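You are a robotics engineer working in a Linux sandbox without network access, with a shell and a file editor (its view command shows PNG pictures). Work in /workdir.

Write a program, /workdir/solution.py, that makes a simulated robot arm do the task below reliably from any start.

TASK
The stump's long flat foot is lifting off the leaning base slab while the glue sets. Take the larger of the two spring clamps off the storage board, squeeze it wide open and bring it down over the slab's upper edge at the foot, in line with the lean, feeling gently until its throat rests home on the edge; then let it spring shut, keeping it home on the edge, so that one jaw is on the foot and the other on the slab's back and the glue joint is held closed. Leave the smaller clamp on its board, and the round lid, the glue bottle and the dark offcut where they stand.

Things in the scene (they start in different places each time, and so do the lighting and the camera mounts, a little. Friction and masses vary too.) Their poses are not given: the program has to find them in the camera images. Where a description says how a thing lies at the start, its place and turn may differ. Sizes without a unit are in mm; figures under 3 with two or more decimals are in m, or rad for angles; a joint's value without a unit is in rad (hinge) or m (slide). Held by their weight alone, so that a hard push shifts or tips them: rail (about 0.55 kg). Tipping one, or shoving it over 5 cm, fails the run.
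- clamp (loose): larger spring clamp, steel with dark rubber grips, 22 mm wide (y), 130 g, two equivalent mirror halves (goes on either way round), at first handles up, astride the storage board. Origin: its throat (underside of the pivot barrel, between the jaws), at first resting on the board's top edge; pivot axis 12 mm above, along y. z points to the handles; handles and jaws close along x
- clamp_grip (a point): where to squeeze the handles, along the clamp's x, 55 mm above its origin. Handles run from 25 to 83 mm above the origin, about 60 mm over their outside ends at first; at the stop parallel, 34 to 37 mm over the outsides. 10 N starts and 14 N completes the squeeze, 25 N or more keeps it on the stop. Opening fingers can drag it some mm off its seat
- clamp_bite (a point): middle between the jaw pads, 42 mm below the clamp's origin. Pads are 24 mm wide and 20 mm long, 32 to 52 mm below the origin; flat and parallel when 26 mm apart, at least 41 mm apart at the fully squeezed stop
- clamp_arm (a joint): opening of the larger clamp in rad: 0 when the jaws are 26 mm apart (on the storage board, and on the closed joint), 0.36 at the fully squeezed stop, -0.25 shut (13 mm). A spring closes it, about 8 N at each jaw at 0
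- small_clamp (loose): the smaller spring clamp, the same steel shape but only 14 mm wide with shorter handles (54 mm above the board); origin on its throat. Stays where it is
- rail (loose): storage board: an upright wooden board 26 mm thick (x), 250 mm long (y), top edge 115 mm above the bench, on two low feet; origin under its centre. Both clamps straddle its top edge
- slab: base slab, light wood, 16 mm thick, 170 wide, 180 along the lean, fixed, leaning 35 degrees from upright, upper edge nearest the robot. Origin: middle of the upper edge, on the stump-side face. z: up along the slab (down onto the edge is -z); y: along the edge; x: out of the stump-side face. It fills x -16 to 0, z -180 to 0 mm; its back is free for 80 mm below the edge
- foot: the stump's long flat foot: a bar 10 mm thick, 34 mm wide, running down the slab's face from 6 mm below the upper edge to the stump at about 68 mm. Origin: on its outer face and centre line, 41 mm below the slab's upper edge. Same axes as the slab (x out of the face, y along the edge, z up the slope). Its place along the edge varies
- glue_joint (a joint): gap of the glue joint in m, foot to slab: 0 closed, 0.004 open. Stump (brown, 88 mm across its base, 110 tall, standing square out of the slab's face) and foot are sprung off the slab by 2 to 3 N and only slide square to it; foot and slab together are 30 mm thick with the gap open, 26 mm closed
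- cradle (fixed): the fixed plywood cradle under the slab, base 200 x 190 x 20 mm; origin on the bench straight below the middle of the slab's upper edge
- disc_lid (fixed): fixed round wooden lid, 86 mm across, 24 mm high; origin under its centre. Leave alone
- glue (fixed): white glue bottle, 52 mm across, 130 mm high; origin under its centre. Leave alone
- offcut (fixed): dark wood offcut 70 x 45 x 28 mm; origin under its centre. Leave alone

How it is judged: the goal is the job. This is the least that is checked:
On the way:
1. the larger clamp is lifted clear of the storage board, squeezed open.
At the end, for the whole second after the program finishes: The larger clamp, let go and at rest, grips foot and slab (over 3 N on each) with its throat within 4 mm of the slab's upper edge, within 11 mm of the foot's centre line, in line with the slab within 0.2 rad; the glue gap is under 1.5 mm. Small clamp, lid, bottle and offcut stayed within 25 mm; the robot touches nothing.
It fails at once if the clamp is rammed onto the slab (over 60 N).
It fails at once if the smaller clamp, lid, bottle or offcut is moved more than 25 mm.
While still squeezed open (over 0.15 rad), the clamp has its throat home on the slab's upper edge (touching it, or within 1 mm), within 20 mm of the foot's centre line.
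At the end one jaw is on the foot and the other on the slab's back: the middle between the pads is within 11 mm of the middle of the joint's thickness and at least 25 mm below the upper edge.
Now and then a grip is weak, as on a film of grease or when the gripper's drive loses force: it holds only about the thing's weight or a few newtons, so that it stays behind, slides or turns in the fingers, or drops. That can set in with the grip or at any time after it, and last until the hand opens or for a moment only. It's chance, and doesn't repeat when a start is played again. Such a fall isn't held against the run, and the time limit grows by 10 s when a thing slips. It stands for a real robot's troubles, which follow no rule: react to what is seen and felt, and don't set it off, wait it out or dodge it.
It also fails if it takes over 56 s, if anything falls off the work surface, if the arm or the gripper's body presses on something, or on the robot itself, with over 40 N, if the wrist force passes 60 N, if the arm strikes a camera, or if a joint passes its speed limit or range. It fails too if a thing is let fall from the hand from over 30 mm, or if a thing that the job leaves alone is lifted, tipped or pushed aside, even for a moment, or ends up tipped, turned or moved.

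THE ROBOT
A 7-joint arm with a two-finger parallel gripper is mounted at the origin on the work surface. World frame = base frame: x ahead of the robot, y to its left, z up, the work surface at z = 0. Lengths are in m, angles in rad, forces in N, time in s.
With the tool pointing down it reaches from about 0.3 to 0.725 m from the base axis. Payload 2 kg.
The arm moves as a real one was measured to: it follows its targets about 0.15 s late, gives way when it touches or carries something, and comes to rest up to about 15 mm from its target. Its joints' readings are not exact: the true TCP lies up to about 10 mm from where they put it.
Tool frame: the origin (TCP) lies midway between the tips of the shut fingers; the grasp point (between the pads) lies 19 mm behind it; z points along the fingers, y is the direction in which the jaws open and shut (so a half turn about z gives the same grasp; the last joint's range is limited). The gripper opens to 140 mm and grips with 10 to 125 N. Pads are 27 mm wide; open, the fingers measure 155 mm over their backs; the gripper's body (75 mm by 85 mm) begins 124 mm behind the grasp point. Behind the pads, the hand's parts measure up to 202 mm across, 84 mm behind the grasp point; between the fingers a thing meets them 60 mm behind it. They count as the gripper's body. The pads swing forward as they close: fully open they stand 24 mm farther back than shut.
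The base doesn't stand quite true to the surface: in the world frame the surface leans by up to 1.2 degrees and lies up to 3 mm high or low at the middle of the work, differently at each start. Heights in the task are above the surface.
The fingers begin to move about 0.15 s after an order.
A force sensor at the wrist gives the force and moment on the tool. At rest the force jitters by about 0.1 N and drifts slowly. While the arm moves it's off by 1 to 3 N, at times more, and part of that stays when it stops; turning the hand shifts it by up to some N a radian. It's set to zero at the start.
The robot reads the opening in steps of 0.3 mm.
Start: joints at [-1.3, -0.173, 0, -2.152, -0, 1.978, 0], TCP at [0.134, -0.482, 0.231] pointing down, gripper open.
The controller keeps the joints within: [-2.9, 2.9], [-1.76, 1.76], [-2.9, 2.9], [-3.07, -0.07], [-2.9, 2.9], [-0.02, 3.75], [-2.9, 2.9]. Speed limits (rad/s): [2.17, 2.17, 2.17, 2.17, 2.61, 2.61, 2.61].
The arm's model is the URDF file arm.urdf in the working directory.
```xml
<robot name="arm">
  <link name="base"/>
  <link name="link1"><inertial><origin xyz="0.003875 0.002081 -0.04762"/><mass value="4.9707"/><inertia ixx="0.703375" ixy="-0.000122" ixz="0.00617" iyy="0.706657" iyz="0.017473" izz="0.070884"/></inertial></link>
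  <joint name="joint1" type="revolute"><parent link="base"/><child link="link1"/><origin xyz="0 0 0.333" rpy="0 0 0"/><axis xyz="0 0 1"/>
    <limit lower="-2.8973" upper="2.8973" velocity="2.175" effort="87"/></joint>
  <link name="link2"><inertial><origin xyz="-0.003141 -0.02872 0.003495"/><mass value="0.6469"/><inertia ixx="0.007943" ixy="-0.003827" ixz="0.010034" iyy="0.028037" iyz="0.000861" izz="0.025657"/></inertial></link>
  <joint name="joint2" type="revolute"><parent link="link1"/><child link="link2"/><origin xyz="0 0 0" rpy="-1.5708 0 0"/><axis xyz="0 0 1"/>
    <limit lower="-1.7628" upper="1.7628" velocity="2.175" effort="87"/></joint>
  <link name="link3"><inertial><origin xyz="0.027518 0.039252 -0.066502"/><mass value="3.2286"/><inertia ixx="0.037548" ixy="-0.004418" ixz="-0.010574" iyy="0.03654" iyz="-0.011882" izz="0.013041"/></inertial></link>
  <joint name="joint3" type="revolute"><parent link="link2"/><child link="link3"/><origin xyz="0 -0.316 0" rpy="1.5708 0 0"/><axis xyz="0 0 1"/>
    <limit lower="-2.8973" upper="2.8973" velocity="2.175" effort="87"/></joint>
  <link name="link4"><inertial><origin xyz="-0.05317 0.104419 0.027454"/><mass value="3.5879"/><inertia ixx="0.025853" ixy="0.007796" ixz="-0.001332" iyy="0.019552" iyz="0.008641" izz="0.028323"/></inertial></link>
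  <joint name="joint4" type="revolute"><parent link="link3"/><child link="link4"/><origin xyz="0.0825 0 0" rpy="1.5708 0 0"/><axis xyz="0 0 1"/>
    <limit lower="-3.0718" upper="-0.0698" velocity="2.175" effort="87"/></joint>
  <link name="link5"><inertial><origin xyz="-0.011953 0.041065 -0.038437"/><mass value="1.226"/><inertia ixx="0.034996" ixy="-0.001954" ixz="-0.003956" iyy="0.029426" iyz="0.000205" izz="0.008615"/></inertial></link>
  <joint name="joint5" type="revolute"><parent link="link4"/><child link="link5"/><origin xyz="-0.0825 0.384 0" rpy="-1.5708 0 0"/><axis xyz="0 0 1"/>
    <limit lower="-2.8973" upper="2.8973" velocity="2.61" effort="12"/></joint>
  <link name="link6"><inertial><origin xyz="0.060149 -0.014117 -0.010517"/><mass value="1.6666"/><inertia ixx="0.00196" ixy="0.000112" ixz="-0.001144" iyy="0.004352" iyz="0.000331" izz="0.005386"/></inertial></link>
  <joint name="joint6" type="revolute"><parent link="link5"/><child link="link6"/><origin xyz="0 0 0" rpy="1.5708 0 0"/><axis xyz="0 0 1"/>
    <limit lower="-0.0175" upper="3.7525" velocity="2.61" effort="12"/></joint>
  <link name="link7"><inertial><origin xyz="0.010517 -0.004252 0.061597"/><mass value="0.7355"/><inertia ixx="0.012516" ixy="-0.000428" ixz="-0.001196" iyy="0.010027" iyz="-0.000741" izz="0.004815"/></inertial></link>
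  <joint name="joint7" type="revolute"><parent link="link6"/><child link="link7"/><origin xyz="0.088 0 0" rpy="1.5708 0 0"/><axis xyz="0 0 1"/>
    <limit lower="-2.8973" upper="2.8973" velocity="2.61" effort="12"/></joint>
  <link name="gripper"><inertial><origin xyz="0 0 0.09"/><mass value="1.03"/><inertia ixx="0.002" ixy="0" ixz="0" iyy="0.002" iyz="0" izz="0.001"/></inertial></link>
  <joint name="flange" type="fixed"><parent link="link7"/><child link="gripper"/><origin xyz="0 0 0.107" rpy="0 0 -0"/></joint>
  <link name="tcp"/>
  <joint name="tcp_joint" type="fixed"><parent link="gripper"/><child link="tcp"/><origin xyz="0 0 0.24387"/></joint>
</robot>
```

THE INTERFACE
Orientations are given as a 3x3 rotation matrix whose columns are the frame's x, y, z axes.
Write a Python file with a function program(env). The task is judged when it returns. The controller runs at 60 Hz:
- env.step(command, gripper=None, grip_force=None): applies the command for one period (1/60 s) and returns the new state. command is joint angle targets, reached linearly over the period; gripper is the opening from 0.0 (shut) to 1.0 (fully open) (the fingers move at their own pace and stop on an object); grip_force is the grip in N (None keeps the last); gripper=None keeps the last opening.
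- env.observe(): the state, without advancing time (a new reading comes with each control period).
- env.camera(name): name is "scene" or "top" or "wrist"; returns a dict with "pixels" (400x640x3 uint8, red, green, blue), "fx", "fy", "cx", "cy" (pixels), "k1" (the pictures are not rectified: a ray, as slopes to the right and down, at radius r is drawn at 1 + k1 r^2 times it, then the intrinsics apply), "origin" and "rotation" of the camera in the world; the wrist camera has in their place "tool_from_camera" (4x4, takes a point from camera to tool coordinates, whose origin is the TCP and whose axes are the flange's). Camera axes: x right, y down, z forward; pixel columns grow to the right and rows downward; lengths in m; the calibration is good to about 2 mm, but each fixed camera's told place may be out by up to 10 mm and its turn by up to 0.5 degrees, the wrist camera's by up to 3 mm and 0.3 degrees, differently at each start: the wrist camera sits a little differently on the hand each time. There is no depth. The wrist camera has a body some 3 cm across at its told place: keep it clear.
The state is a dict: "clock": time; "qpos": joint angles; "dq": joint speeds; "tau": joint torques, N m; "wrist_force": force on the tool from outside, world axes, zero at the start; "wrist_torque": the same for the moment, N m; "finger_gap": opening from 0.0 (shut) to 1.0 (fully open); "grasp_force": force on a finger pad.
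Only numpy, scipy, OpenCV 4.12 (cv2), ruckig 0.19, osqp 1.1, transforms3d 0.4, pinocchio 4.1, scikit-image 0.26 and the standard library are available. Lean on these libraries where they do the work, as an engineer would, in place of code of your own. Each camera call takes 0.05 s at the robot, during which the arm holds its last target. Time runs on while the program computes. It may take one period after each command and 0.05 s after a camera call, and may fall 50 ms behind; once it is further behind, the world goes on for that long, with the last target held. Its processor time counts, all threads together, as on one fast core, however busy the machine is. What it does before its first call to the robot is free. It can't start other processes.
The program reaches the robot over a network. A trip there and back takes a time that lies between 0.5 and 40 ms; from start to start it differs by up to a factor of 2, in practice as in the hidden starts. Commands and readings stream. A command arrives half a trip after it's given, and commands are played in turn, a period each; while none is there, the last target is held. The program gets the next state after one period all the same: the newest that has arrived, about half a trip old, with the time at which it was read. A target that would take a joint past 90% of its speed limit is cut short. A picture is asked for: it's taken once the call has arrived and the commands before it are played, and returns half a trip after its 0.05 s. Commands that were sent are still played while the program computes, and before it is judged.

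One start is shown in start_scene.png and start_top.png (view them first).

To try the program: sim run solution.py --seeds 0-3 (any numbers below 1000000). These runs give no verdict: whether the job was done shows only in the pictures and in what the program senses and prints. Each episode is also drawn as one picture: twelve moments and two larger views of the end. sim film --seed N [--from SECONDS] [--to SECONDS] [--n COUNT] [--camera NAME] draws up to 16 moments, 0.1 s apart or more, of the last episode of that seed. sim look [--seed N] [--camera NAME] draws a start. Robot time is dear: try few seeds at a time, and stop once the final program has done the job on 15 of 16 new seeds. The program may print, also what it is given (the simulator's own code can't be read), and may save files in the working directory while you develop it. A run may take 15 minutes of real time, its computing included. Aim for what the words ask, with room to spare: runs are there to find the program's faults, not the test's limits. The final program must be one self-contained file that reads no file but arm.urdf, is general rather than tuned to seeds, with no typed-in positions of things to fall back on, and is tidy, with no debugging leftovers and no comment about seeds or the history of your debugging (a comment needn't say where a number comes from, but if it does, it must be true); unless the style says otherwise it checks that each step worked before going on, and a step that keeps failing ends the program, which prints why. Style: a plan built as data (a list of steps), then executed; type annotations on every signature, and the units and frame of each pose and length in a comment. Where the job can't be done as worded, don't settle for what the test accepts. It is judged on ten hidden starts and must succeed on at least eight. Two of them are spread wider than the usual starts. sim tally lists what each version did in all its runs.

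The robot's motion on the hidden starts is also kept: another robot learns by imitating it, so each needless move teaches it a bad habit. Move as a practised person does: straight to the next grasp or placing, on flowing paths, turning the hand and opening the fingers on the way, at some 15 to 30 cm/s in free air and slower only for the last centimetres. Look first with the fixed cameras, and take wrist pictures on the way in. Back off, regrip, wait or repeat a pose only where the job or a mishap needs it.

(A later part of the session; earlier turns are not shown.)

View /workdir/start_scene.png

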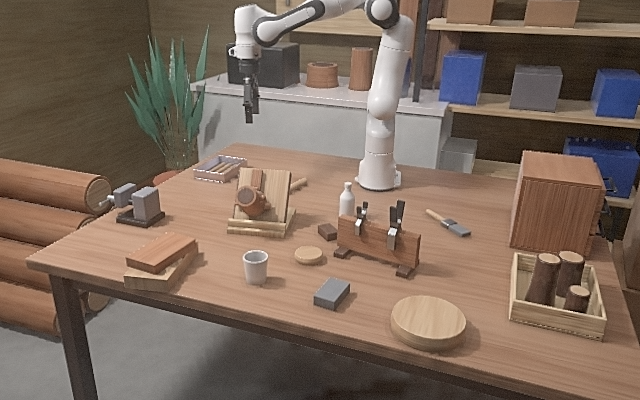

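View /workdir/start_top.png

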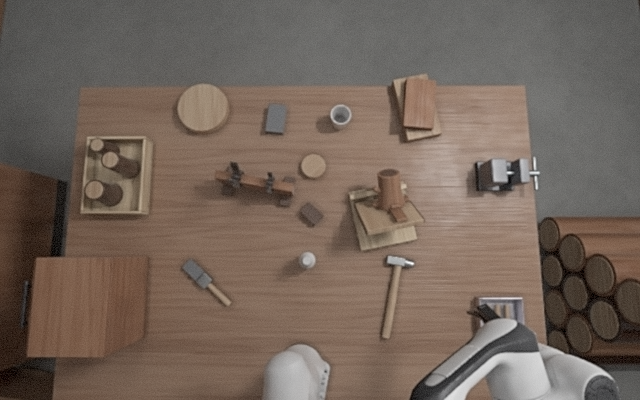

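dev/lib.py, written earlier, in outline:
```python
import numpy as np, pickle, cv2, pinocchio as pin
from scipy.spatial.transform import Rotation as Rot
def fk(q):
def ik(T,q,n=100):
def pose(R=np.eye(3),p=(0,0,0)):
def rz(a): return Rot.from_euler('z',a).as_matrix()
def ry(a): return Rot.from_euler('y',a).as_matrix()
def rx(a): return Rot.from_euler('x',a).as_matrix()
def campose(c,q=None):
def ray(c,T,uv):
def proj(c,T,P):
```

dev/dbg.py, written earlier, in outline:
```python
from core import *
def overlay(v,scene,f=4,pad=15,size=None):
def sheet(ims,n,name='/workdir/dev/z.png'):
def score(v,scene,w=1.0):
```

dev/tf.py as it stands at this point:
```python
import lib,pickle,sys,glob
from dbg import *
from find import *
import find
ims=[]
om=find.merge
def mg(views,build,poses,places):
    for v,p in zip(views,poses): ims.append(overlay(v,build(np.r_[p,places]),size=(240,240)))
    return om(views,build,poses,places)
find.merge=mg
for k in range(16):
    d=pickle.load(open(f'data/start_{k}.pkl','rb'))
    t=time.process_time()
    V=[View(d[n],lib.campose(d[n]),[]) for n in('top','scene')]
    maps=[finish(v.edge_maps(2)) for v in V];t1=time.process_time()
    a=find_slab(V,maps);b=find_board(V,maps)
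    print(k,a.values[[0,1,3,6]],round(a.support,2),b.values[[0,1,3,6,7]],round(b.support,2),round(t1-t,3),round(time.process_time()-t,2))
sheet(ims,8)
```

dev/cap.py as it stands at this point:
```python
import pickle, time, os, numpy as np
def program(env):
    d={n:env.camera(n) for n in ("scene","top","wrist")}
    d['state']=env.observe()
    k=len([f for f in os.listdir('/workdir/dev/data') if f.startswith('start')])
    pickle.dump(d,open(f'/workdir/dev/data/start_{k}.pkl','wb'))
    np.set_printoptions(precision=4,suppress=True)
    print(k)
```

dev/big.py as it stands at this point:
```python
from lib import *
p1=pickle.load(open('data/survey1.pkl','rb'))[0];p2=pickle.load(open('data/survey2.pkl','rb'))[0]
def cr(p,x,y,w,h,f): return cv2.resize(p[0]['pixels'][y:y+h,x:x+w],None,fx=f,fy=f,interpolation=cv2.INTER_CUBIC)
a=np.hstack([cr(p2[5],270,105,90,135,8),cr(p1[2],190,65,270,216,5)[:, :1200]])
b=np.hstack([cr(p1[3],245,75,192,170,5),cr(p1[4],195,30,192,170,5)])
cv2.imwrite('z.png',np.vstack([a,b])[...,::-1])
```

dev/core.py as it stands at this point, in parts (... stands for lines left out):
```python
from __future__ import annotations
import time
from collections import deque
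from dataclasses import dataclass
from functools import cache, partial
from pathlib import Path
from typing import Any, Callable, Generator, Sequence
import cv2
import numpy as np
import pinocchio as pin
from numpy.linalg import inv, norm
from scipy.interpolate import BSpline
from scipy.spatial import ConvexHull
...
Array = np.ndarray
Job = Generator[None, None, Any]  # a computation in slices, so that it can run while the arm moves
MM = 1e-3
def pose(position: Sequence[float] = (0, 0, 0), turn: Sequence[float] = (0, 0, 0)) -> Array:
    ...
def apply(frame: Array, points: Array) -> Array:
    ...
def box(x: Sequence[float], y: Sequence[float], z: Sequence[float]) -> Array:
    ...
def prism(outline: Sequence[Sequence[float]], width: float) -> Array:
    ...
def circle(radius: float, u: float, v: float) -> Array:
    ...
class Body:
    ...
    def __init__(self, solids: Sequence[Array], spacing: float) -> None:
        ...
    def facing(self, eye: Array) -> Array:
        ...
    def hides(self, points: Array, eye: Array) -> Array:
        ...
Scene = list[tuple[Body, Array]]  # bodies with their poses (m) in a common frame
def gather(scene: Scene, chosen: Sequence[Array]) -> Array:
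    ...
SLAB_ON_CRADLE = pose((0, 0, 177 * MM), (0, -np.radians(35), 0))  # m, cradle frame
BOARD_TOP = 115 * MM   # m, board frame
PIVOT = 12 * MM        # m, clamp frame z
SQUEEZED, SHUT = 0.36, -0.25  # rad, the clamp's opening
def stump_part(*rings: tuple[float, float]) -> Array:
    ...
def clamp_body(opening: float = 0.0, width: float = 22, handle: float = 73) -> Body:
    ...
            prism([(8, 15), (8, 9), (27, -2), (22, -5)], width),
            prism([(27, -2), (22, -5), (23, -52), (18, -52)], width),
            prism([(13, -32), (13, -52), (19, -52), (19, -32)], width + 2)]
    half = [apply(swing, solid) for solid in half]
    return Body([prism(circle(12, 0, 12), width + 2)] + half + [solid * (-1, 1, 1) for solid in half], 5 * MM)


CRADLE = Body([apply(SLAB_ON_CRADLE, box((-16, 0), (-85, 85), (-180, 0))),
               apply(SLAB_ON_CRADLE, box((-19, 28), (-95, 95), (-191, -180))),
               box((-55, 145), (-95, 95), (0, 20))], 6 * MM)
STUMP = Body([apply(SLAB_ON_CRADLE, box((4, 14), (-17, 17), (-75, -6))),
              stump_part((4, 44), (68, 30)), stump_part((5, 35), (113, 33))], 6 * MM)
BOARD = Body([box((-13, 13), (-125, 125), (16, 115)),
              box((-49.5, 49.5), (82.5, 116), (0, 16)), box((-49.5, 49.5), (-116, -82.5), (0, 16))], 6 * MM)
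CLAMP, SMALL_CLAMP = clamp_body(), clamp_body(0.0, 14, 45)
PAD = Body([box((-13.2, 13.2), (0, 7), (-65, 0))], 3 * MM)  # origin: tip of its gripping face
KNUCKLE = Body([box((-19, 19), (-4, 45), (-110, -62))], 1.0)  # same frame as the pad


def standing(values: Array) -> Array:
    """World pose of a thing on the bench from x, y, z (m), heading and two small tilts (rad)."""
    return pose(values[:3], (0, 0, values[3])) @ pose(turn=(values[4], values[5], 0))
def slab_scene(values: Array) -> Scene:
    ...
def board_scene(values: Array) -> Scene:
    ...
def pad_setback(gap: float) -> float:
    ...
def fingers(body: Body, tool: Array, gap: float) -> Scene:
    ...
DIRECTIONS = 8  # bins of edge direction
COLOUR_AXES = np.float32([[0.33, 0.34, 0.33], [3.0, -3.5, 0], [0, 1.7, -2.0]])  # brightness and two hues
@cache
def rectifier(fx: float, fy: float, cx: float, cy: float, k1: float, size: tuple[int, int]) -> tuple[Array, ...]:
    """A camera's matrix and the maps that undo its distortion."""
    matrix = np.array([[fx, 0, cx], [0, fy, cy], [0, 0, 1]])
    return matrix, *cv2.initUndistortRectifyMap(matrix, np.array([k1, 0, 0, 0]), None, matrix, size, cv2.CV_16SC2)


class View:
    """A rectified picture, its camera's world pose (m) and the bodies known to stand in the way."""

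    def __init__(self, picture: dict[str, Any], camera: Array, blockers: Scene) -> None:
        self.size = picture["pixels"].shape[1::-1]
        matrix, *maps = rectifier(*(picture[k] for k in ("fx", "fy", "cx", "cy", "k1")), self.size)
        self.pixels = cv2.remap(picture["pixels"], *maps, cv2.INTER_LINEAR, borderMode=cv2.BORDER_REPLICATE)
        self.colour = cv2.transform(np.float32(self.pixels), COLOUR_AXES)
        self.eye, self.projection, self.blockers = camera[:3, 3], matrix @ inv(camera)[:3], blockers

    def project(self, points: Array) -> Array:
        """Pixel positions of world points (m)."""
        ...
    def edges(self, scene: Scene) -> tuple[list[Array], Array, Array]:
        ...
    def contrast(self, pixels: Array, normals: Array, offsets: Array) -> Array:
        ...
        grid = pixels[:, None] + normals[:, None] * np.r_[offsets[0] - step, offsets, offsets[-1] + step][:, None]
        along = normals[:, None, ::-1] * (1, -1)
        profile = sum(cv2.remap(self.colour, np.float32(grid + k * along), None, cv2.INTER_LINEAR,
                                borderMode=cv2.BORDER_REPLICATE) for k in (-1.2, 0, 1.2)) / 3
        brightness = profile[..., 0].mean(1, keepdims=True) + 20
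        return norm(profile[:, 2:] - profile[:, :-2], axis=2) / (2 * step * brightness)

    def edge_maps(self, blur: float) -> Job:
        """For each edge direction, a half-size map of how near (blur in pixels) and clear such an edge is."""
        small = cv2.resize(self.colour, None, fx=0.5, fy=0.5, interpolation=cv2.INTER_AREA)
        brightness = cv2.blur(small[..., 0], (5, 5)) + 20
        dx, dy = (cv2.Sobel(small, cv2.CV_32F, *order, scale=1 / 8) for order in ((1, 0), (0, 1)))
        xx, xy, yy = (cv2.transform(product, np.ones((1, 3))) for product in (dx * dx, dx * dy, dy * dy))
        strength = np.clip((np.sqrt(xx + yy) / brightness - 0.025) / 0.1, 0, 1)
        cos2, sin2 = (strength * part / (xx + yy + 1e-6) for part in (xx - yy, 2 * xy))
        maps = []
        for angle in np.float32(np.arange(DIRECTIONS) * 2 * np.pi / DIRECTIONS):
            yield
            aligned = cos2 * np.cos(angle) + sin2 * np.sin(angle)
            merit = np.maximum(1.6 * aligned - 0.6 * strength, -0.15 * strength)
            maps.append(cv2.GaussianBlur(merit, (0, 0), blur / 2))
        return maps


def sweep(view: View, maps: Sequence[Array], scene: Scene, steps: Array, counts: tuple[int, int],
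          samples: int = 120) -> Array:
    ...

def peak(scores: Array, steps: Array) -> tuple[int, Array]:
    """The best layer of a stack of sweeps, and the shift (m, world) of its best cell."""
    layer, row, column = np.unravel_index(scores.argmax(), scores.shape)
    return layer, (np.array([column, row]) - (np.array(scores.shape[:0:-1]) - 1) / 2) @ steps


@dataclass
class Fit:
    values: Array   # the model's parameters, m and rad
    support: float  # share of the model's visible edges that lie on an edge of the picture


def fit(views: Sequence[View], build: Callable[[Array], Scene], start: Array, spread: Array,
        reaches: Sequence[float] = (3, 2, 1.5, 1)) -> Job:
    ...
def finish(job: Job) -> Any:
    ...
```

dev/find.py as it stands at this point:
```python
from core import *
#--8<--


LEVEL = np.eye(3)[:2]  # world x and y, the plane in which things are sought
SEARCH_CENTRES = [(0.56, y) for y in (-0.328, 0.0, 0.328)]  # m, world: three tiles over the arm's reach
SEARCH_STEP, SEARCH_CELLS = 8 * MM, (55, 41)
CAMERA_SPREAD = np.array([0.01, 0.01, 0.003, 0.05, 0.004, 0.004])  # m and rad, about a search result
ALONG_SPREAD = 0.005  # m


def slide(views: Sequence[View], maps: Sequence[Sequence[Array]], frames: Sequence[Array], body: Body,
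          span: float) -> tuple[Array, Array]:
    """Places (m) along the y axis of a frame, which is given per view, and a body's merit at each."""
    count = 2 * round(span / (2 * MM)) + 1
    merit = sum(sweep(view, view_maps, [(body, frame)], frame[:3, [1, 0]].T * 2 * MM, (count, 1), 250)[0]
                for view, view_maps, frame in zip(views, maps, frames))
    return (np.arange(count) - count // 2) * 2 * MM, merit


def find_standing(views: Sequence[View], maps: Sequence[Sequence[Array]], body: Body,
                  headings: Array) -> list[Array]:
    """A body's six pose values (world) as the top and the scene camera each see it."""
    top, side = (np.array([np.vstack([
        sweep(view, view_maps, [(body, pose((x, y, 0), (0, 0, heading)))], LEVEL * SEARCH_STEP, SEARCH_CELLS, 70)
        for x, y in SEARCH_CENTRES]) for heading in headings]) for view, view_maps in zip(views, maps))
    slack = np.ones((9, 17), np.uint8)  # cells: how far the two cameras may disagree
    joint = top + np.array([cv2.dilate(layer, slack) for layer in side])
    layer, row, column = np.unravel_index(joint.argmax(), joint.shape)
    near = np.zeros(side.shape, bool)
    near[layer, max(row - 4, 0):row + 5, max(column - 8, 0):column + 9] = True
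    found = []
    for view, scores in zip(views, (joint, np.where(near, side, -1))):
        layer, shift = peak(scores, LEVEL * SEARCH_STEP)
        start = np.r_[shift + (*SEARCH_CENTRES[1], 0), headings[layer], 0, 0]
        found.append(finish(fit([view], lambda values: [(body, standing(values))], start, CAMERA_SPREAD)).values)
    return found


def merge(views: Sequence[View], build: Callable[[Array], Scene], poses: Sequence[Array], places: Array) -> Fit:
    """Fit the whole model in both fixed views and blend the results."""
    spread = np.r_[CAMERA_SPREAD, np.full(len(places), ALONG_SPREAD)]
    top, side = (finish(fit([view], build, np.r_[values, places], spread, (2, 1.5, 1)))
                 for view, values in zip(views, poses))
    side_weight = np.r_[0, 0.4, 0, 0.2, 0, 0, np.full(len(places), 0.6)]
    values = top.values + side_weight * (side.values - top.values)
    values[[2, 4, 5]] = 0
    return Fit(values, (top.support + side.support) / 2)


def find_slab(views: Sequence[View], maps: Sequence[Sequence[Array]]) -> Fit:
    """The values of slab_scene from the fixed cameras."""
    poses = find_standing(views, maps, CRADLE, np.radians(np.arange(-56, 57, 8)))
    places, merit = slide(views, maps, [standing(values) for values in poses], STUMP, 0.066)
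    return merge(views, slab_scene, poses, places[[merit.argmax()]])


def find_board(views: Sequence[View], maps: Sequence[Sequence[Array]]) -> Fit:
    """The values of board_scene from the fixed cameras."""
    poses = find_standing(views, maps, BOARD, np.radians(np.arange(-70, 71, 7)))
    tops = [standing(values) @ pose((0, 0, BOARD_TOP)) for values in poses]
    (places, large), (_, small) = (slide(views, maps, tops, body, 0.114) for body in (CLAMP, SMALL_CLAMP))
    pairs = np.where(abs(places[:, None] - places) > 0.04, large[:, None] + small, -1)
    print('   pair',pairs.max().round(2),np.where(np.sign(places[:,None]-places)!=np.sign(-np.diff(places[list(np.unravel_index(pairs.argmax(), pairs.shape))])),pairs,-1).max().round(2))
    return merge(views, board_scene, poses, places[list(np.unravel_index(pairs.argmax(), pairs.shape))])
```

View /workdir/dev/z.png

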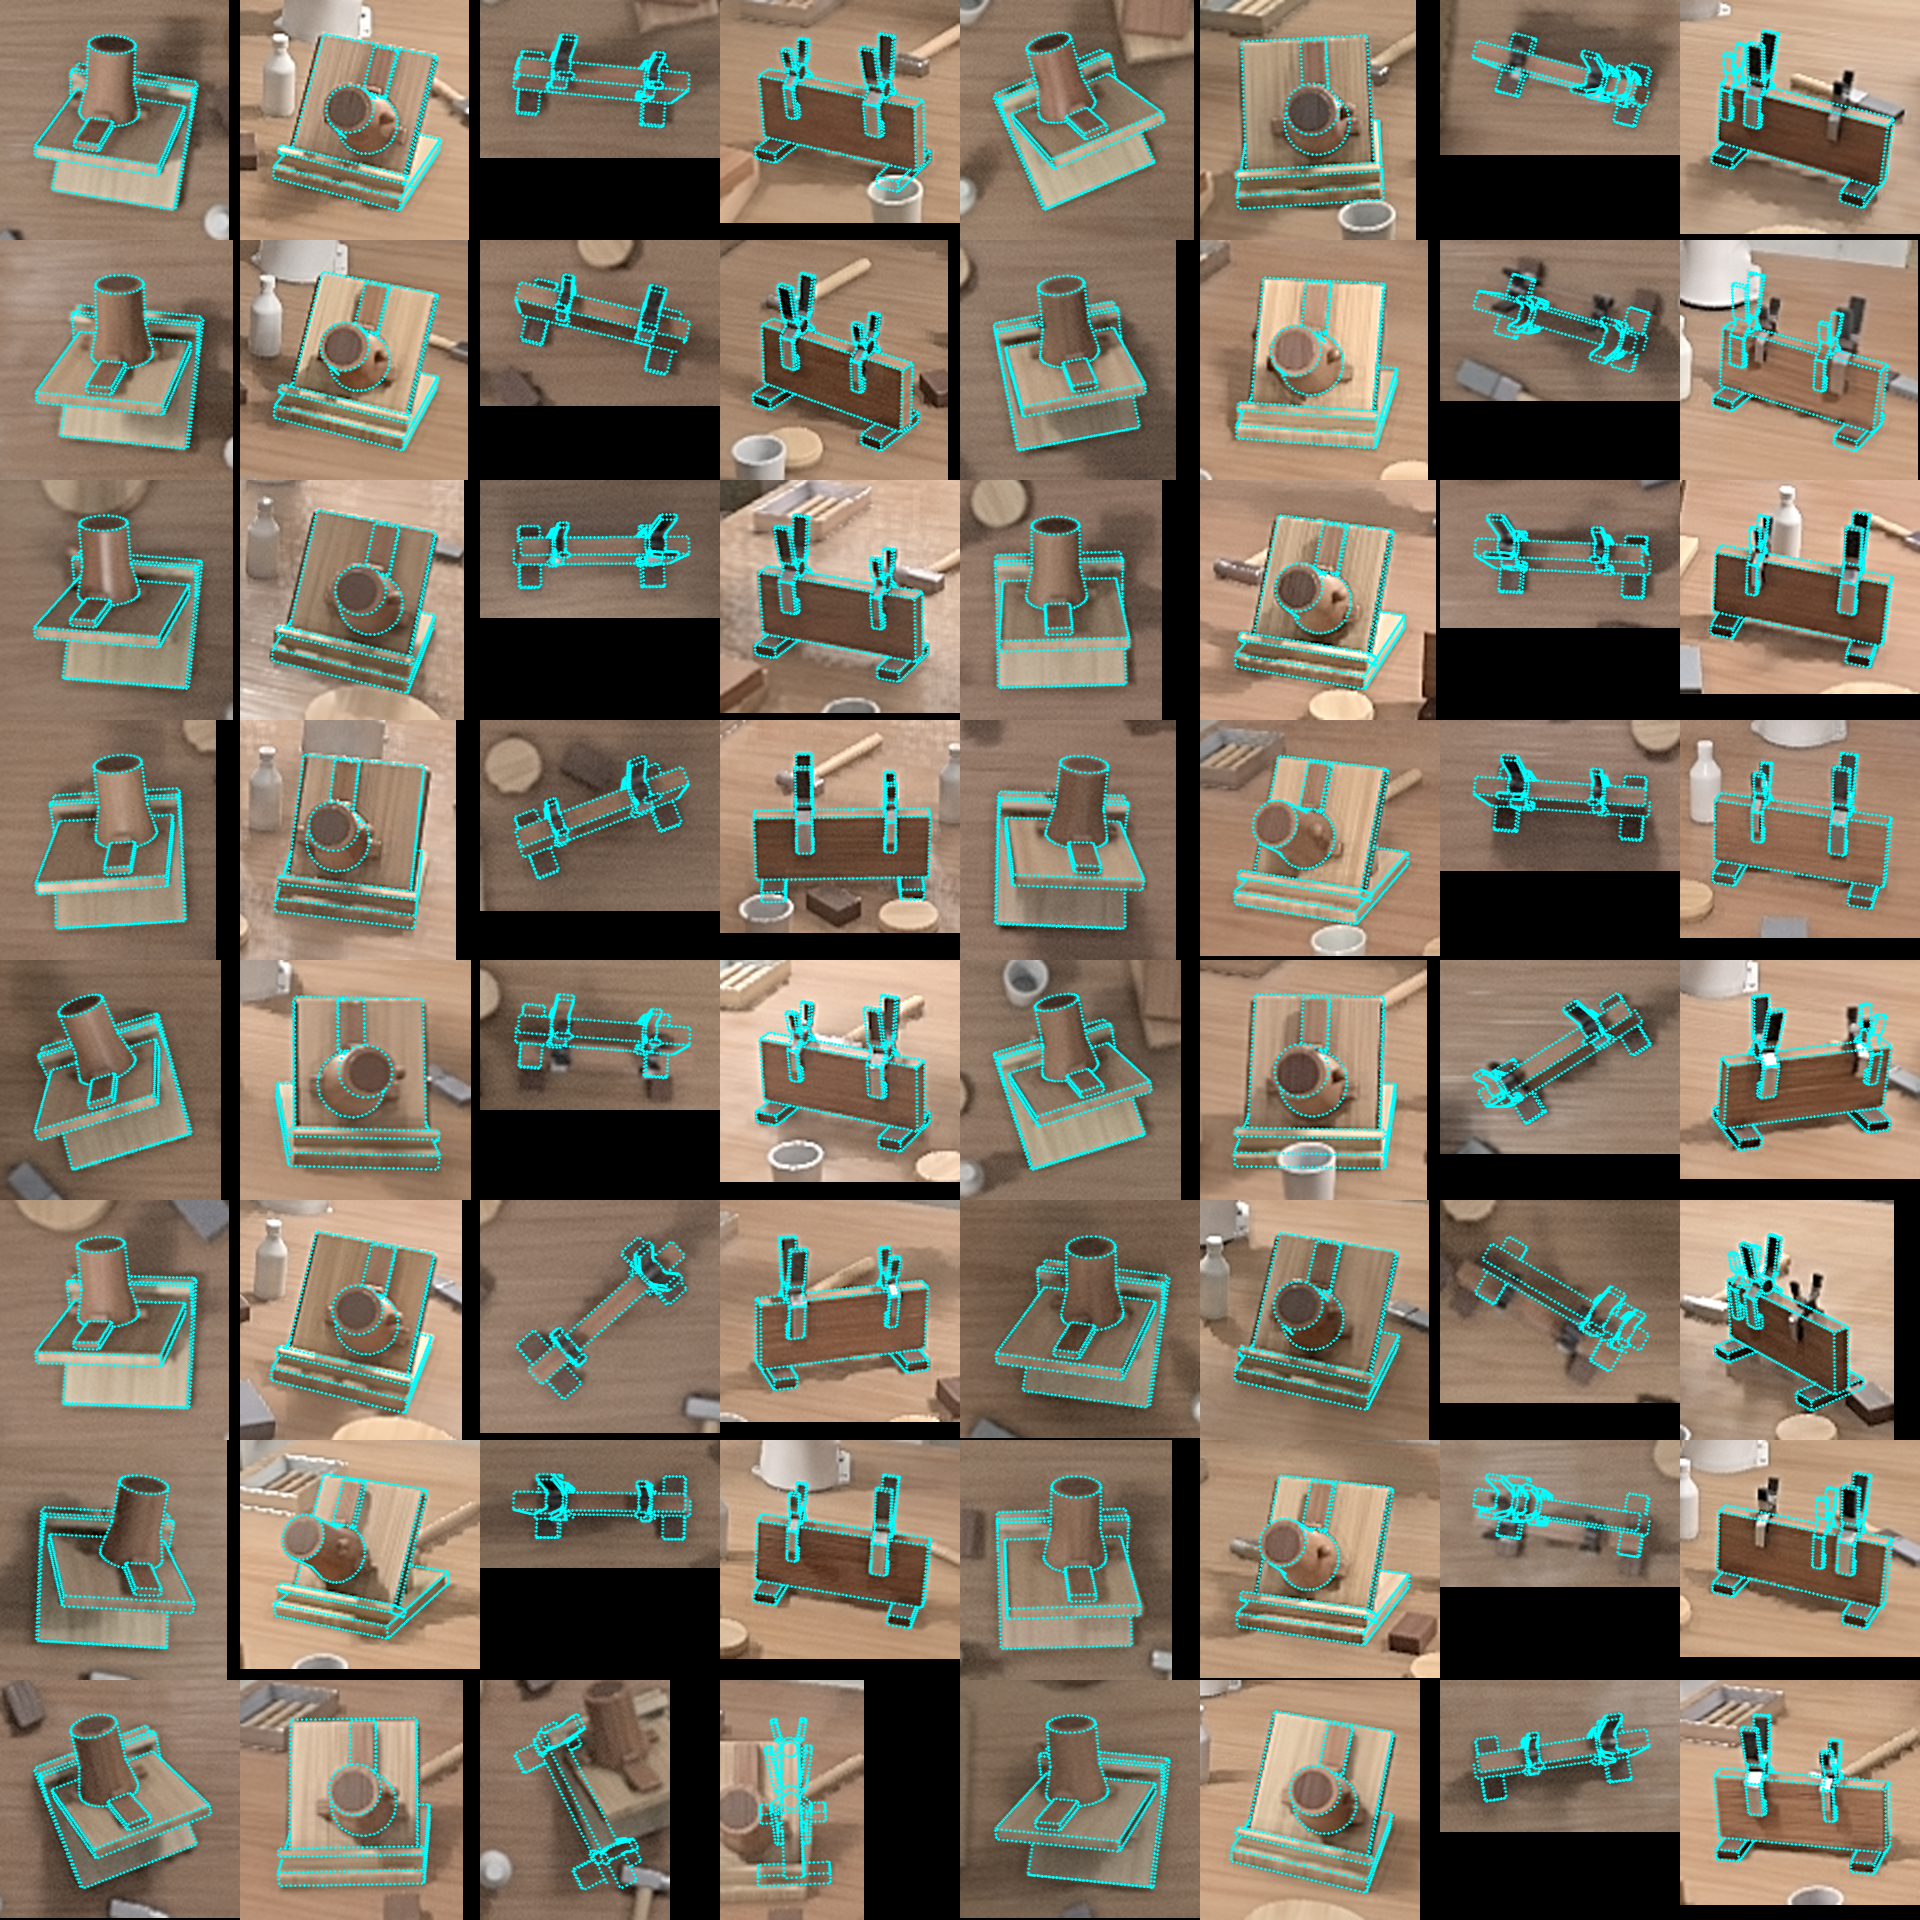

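```bash
cd /workdir/dev; cat > dk.py <<'E'
import lib,pickle
from dbg import *
def dark(p):
    r,g,b=cv2.split(np.float32(p)); return np.clip((135-r)/60,0,1)*np.clip((36-abs(r-b))/24,0,1)
ims=[]
for k in (1,3,4,7,8,11,13,14):
    d=pickle.load(open(f'data/start_{k}.pkl','rb'))
    ims+=[d['top']['pixels'][90:290,130:450],d['scene']['pixels'][130:330,170:490]]
ims+=[p[0]['pixels'][50:250,160:480] for p in pickle.load(open('data/survey2.pkl','rb'))[0][:2]]
sheet([np.hstack([i[...,::-1],np.uint8(dark(i)*255)[...,None].repeat(3,2)]) for i in ims],3)
E
python3 dk.py
```

View /workdir/dev/z.png

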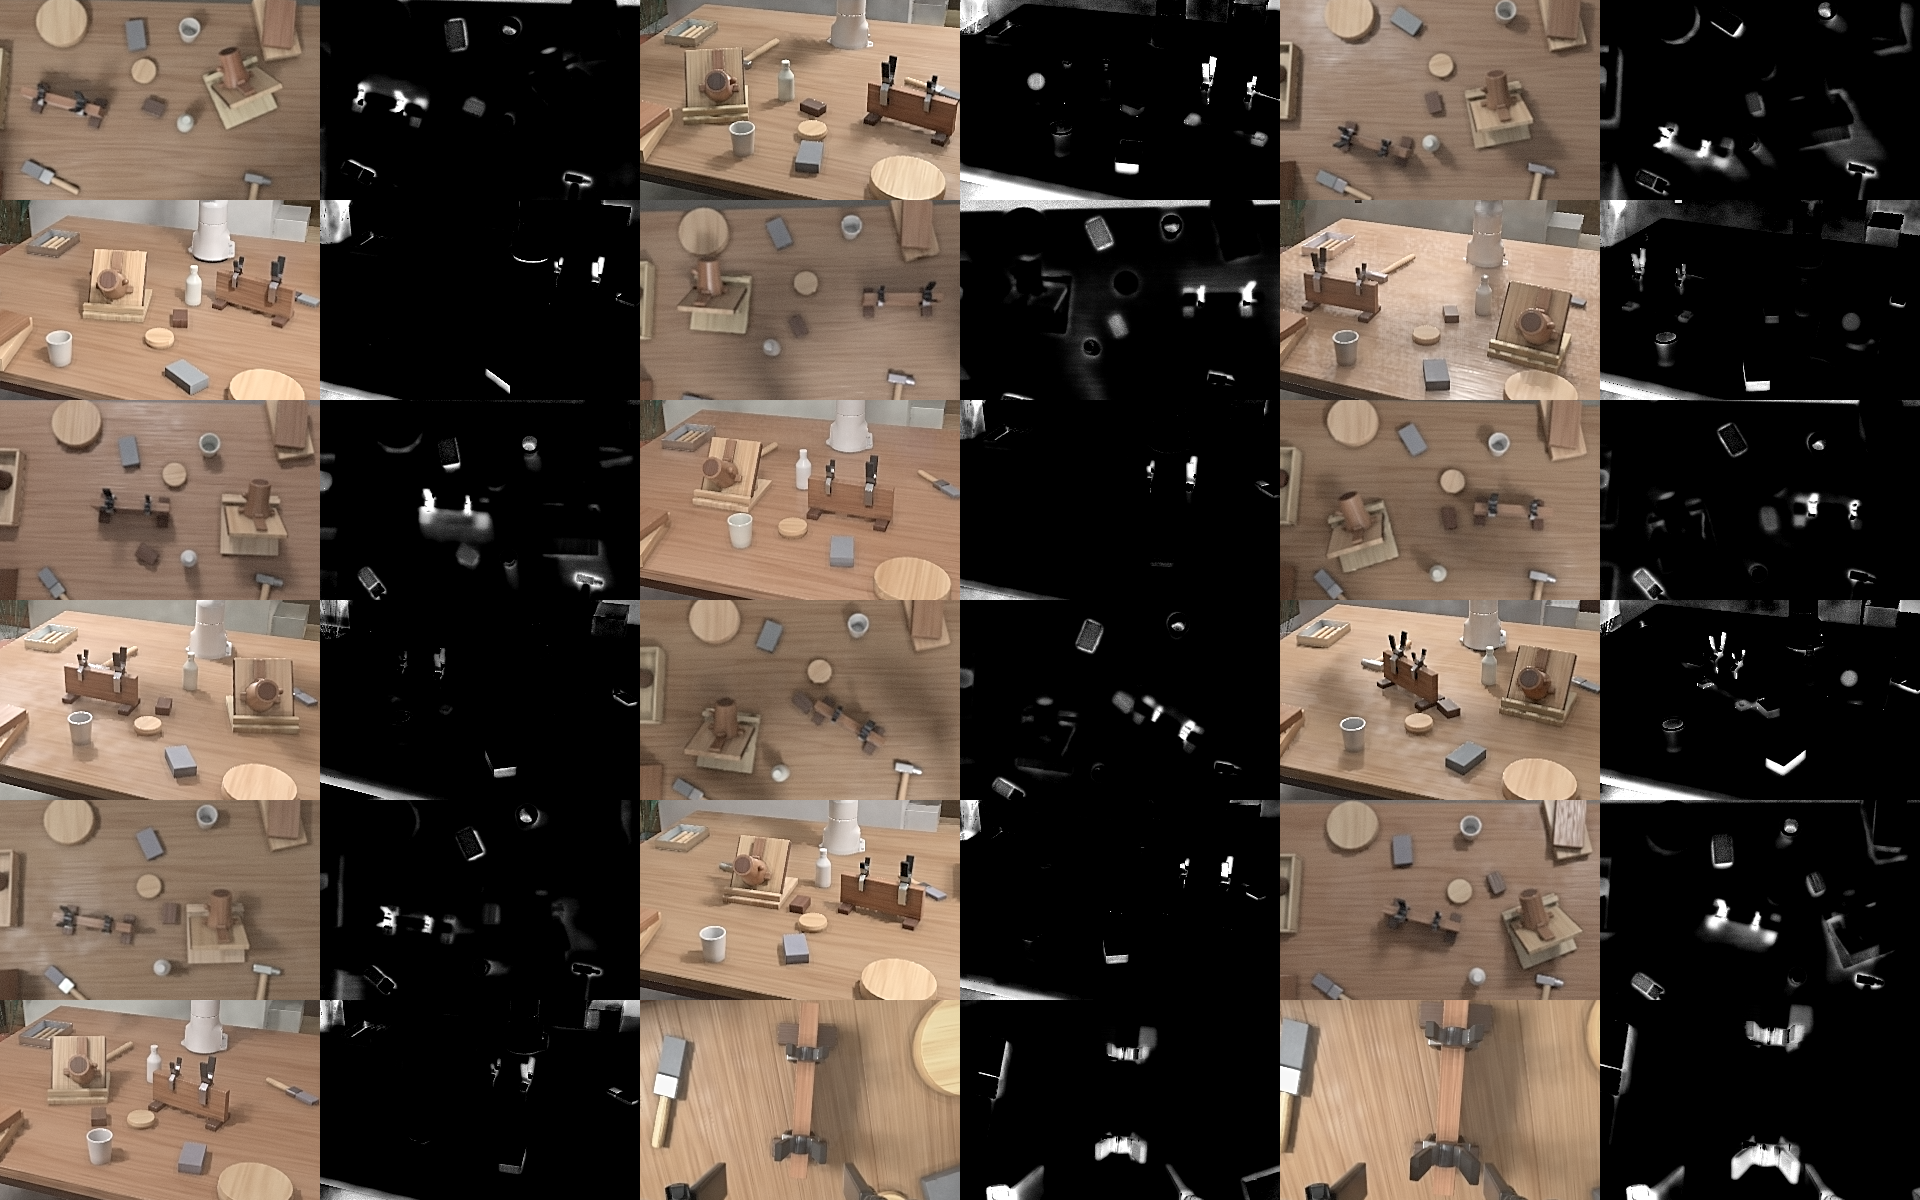

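```bash
cd /workdir/dev; python3 - <<'E'
s=open('core.py').read()
a=s.index('    def edge_maps');b=s.index('def peak(')
s=s[:a]+'''    def darkness(self) -> Array:
        """A half-size map of how much darker and greyer than the wood around each pixel is, 0 to 1."""
        red, _, blue = cv2.split(np.float32(cv2.resize(self.pixels, None, fx=0.5, fy=0.5,
                                                       interpolation=cv2.INTER_AREA)))
        warmth = abs(red - blue)
        wood = warmth[::4, ::4] >= np.percentile(warmth[::4, ::4], 60)
        wood_red, wood_warmth = (float(np.median(channel[::4, ::4][wood])) + 1 for channel in (red, warmth))
        return np.clip((0.85 - red / wood_red) / 0.3, 0, 1) * np.clip((0.7 - warmth / wood_warmth) / 0.45, 0, 1)

    def prepare(self, blur: float) -> Job:
        """Make the half-size maps for sweeps: darkness, and per direction how near (blur, pixels) an edge is."""
        self.dark = self.darkness()
        yield
        small = cv2.resize(self.colour, None, fx=0.5, fy=0.5, interpolation=cv2.INTER_AREA)
        brightness = cv2.blur(small[..., 0], (5, 5)) + 20
        dx, dy = (cv2.Sobel(small, cv2.CV_32F, *order, scale=1 / 8) for order in ((1, 0), (0, 1)))
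        xx, xy, yy = (cv2.transform(product, np.ones((1, 3))) for product in (dx * dx, dx * dy, dy * dy))
        strength = np.clip((np.sqrt(xx + yy) / brightness - 0.02) / 0.08, 0, 1)
        cos2, sin2 = (strength * part / (xx + yy + 1e-6) for part in (xx - yy, 2 * xy))
        for angle in np.float32(np.arange(DIRECTIONS) * 2 * np.pi / DIRECTIONS):
            yield
            aligned = cos2 * np.cos(angle) + sin2 * np.sin(angle)
            merit = np.maximum(1.6 * aligned - 0.6 * strength, -0.15 * strength)
            self.edge_maps.append(cv2.GaussianBlur(merit, (0, 0), blur / 2))

    def sample(self, maps: Sequence[Array], points: Array, grid: Grid) -> Array:
        """Mean of the maps' values, each read at its own world point (m), for every shift of a grid."""
        total = np.zeros(grid.counts[::-1], np.float32)
        halved = np.array([[0.5, 0, -0.25], [0, 0.5, -0.25], [0, 0, 1]]) @ self.projection
        warps = np.empty((len(points), 3, 3))
        warps[:, :, :2] = halved[:, :3] @ grid.steps.T
        warps[:, :, 2] = (points + grid.shift(0, 0)) @ halved[:, :3].T + halved[:, 3]
        for image, warp in zip(maps, warps):
            total += cv2.warpPerspective(image, warp, grid.counts, flags=cv2.INTER_NEAREST | cv2.WARP_INVERSE_MAP)
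        return total / max(len(points), 1)

    def edge_sweep(self, scene: Scene, grid: Grid, samples: int = 120) -> Array:
        """How well a scene's edges meet the picture's, for every shift of a grid."""
        chosen, _, normals = self.edges(scene)
        picks = np.linspace(0, len(normals) - 1, min(samples, len(normals))).astype(int)
        bins = np.rint(np.arctan2(normals[picks, 1], normals[picks, 0]) * DIRECTIONS / np.pi).astype(int)
        return self.sample([self.edge_maps[i % DIRECTIONS] for i in bins], gather(scene, chosen)[picks], grid)

    def dark_sweep(self, points: Array, grid: Grid) -> Array:
        """Mean darkness at world points (m), for every shift of a grid."""
        return self.sample([self.dark] * len(points), points, grid)


'''+s[s.index('@dataclass\nclass Fit'):]
s=s.replace('class View:','''@dataclass(frozen=True)
class Grid:
    """A centred grid of shifts to try."""
    steps: Array             # the step from column to column and from row to row: m, world
    counts: tuple[int, int]  # columns and rows

    def shift(self, row: int, column: int) -> Array:
        """A cell's shift (m, world)."""
        return (np.array([column, row]) - (np.array(self.counts) - 1) / 2) @ self.steps


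def best_cell(scores: Array) -> tuple[int, ...]:
    """The index of the highest score."""
    return np.unravel_index(np.argmax(scores), np.shape(scores))


class View:''').replace("camera)[:3], blockers\n","camera)[:3], blockers\n        self.dark: Array | None = None\n        self.edge_maps: list[Array] = []\n")
s=s.replace('''PAD = Body''','''PAD = Body''').replace('''CRADLE = Body(''','''def black_parts(opening: float = 0.0, handle: float = 73) -> Array:
    """Points (m, clamp frame) inside a clamp's barrel and rubber grips; opening in rad, handle length in mm."""
    spine = np.array([(14, 0, z) for z in np.linspace(22, handle - 4, 5)]) * MM
    spine = apply(pose((0, 0, PIVOT), (0, (SQUEEZED - opening) / 2, 0)), spine)
    return np.vstack([spine, spine * (-1, 1, 1), np.array([(-5, 0, 18), (5, 0, 18)]) * MM])


CRADLE = Body(''')
open('core.py','w').write(s)
E
cat > find.py <<'E'
from core import *
#--8<--


LEVEL = np.eye(3)[:2]  # world x and y
TILES = [(0.53, y, 0.0) for y in (-0.328, 0.0, 0.328)]  # m, world: centres of three tiles over the arm's reach
TILE = Grid(LEVEL * 8 * MM, (65, 41))
REACH = Grid(TILE.steps, (65, 3 * 41))  # the three tiles side by side
SLACK = (4, 8)  # rows and columns by which the two fixed cameras may disagree
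FIXED_SPREAD = np.array([0.01, 0.01, 0.003, 0.05, 0.004, 0.004])  # m and rad, about a search's result
ALONG_SPREAD = 0.004  # m, about a search's result along the slab's or the board's edge


def clamp_darkness(view: View, frame: Array, grid: Grid, handle: float = 73) -> Array:
    """How much darker than beside them a clamp's black parts are; frame: world pose, handle length in mm."""
    black = black_parts(0.0, handle)
    beside = np.vstack([black[::3] + (0, side, 0) for side in (-0.022, 0.022)])
    return view.dark_sweep(apply(frame, black), grid) - 0.7 * view.dark_sweep(apply(frame, beside), grid)


def body_merit(body: Body, view: View, heading: float) -> Array:
    """How well a body at a heading (rad) fits at each place within reach."""
    return np.vstack([view.edge_sweep([(body, pose(tile, (0, 0, heading)))], TILE, 70) for tile in TILES])


def board_merit(view: View, heading: float) -> Array:
    """How well the board, with a clamp somewhere on each half, fits at each place within reach."""
    merit = body_merit(BOARD, view, heading)
    clamp = clamp_darkness(view, pose(np.add(TILES[1], (0, 0, BOARD_TOP)), (0, 0, heading)), REACH, 50)
    along = np.array([-np.sin(heading), np.cos(heading)])
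    halves = []
    for side in (-1, 1):
        cells = np.rint(13 + side * np.outer(np.linspace(4, 12, 12), along)).astype(int)
        kernel = np.zeros((27, 27), np.uint8)
        kernel[cells[:, 1], cells[:, 0]] = 1
        halves.append(cv2.dilate(clamp, kernel, borderType=cv2.BORDER_CONSTANT, borderValue=0))
    return merit + 0.2 * (halves[0] + halves[1]) + 0.2 * np.minimum(*halves)


def find_standing(views: Sequence[View], merit: Callable[[View, float], Array], headings: Array) -> list[Array]:
    """A thing's six pose values (world) as the top and the scene camera each see it."""
    top, side = (np.array([merit(view, heading) for heading in headings]) for view in views)
    slack = np.ones((2 * SLACK[0] + 1, 2 * SLACK[1] + 1), np.uint8)
    layer, row, column = best_cell(top + np.array([cv2.dilate(scores, slack) for scores in side]))
    rows, columns = np.indices(side.shape[1:])
    near = (abs(rows - row) <= SLACK[0]) & (abs(columns - column) <= SLACK[1])
    return [np.r_[TILES[1] + REACH.shift(*cell), headings[layer], 0, 0]
            for cell in ((row, column), best_cell(np.where(near, side[layer], -1)))]


def line(frame: Array, span: float) -> Grid:
    """Shifts along a frame's y axis up to a span (m), with a little play across it."""
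    return Grid(frame[:3, [1, 0]].T * [[2 * MM], [3 * MM]], (2 * round(span / (2 * MM)) + 1, 5))


def places_on(grid: Grid) -> Array:
    """The places (m) of a line's columns."""
    return (np.arange(grid.counts[0]) - grid.counts[0] // 2) * norm(grid.steps[0])


def foot_place(views: Sequence[View], frames: Sequence[Array]) -> Array:
    """The foot's place (m) along the slab's edge, given the cradle's world pose in each view."""
    grids = [line(frame, 0.066) for frame in frames]
    merit = sum(view.edge_sweep([(STUMP, frame)], grid).max(0) for view, frame, grid in zip(views, frames, grids))
    return places_on(grids[0])[[merit.argmax()]]


def clamp_places(views: Sequence[View], frames: Sequence[Array]) -> Array:
    """The larger and the smaller clamp's places (m) along the board, given its world pose in each view."""
    large = small = 0
    for view, frame in zip(views, frames):
        top, grid = frame @ pose((0, 0, BOARD_TOP)), line(frame, 0.114)
        large += (view.edge_sweep([(CLAMP, top)], grid) + clamp_darkness(view, top, grid)).max(0)
        small += (view.edge_sweep([(SMALL_CLAMP, top)], grid) + clamp_darkness(view, top, grid, 45)).max(0)
    places = places_on(grid)
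    pairs = np.where(abs(places[:, None] - places) > 0.04, large[:, None] + small, -np.inf)
    print('   pair',pairs.max().round(2),np.where(np.sign(places[:,None]-places)!=np.sign(-np.diff(places[list(best_cell(pairs))])),pairs,-1).max().round(2)) #DBG
    return places[list(best_cell(pairs))]


def find(views: Sequence[View], merit: Callable[[View, float], Array], headings: Array,
         places_of: Callable[[Sequence[View], Sequence[Array]], Array], build: Callable[[Array], Scene]) -> Fit:
    """Search both fixed views for a thing, place the parts on it, fit it in each view and blend the results."""
    poses = find_standing(views, merit, headings)
    for _ in range(2):
        places = places_of(views, [standing(values) for values in poses])
        spread = np.r_[FIXED_SPREAD, np.full(len(places), ALONG_SPREAD)]
        top, side = (finish(fit([view], build, np.r_[values, places], spread, (3, 2, 1)))
                     for view, values in zip(views, poses))
        poses = [top.values[:6], side.values[:6]]
    DBG(views,build,top,side) #DBG
    values = top.values + np.r_[0, 0.4, 0, 0.2, 0, 0, np.full(len(places), 0.6)] * (side.values - top.values)
    values[[2, 4, 5]] = 0
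    return Fit(values, (top.support + side.support) / 2)


def find_slab(views: Sequence[View]) -> Fit:
    """The values of slab_scene from the fixed cameras."""
    return find(views, partial(body_merit, CRADLE), np.radians(np.arange(-56, 57, 8)), foot_place, slab_scene)


def find_board(views: Sequence[View]) -> Fit:
    """The values of board_scene from the fixed cameras."""
    return find(views, board_merit, np.radians(np.arange(-72, 73, 6)), clamp_places, board_scene)
E
cat > tf.py <<'E'
import lib,pickle,sys,glob
from dbg import *
from find import *
import find as F
ims=[]
def mg(views,build,*f):
    if build is board_scene:
      for v,p in zip(views,f): ims.append(overlay(v,build(p.values),size=(240,240)))
F.DBG=mg
for k in range(int(sys.argv[1]),int(sys.argv[2])):
    d=pickle.load(open(f'data/start_{k}.pkl','rb'))
    t=time.process_time()
    V=[View(d[n],lib.campose(d[n]),[]) for n in('top','scene')]
    maps=[finish(v.prepare(2)) for v in V];t1=time.process_time()
    a=find_slab(V);b=find_board(V)
    print(k,a.values[[0,1,3,6]],round(a.support,2),b.values[[0,1,3,6,7]],round(b.support,2),round(t1-t,3),round(time.process_time()-t,2))
sheet(ims,8)
E
export OMP_NUM_THREADS=1 OPENBLAS_NUM_THREADS=1; python3 tf.py 0 16 | paste - - -
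```

View /workdir/dev/z.png

```text
   pair 3.67 3.17	   pair 3.65 3.25	0 [ 0.4548  0.1766 -0.1471  0.0136] 0.78 [ 0.6468 -0.2869 -0.0835  0.065  -0.0687] 0.78 0.016 0.43
   pair 4.16 3.38	   pair 4.06 3.32	1 [ 0.5808 -0.2827  0.4261  0.0094] 0.79 [ 0.5641  0.311  -0.239  -0.0702  0.0529] 0.78 0.015 0.43
   pair 4.7 3.94	   pair 4.7 3.93	2 [ 0.4383  0.2193 -0.0969  0.0033] 0.76 [ 0.6382 -0.1099 -0.2407 -0.0662  0.0568] 0.86 0.014 0.43
   pair 3.57 3.07	   pair 3.98 3.24	3 [ 0.4731 -0.1955  0.1996 -0.0048] 0.83 [ 0.4108  0.2293 -0.244   0.0656 -0.0581] 0.77 0.008 0.43
   pair 3.06 2.78	   pair 3.14 2.79	4 [ 0.5614  0.2816 -0.0995  0.0181] 0.76 [ 0.5899 -0.3317 -0.0144 -0.0718  0.0736] 0.82 0.01 0.42
   pair 4.05 3.38	   pair 4.25 3.64	5 [ 0.4694 -0.119   0.0171  0.0067] 0.81 [ 0.6305  0.1891 -0.0544  0.0708 -0.0599] 0.79 0.008 0.42
   pair 4.03 3.62	   pair 4.02 3.67	6 [ 0.4418  0.1284  0.0855 -0.0241] 0.82 [ 0.6147 -0.1313  0.4021 -0.0545  0.0689] 0.82 0.01 0.41
   pair 4.51 3.94	   pair 4.67 4.02	7 [ 0.4721 -0.2665 -0.0094 -0.0107] 0.76 [ 0.5546  0.128  -0.0381  0.0584 -0.0605] 0.8 0.008 0.43
   pair 3.17 2.83	   pair 3.17 2.85	8 [ 0.4151  0.2605  0.3154 -0.0112] 0.76 [ 0.5474 -0.2234 -0.048   0.0708 -0.06  ] 0.78 0.01 0.43
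   pair 3.97 3.35	   pair 4.17 3.48	9 [ 0.6273 -0.2381  0.3179 -0.0027] 0.75 [ 0.4811  0.2589  0.5889 -0.0676  0.0745] 0.78 0.01 0.44
   pair 3.55 2.98	   pair 3.74 3.12	10 [ 0.5432  0.248  -0.062   0.0155] 0.74 [ 0.464  -0.1683  0.6996 -0.0724  0.0694] 0.79 0.009 0.42
   pair 3.99 3.53	   pair 4.25 3.63	11 [ 0.3751  0.2829 -0.1324 -0.0058] 0.75 [ 0.4689 -0.1343 -0.5272 -0.0539  0.05  ] 0.79 0.01 0.43
   pair 3.98 3.27	   pair 3.9 3.19	12 [ 0.448  -0.2995 -0.0488 -0.0257] 0.76 [ 0.4448  0.176   0.0817  0.0551 -0.0692] 0.74 0.009 0.43
   pair 3.82 3.35	   pair 3.96 3.22	13 [ 0.4244 -0.1539  0.0071 -0.0109] 0.82 [ 0.5079  0.2446 -0.175   0.0688 -0.0561] 0.8 0.011 0.43
   pair 3.36 3.0	   pair 3.76 3.36	14 [ 0.4592 -0.3094  0.3736  0.0118] 0.84 [ 0.5301  0.0937 -0.2397  0.0569 -0.0503] 0.77 0.009 0.42
   pair 4.08 3.4	   pair 4.13 3.58	15 [ 0.5176  0.3192 -0.1184  0.0128] 0.74 [ 0.5515 -0.2728  0.1317 -0.0626  0.0435] 0.8 0.01 0.42
```

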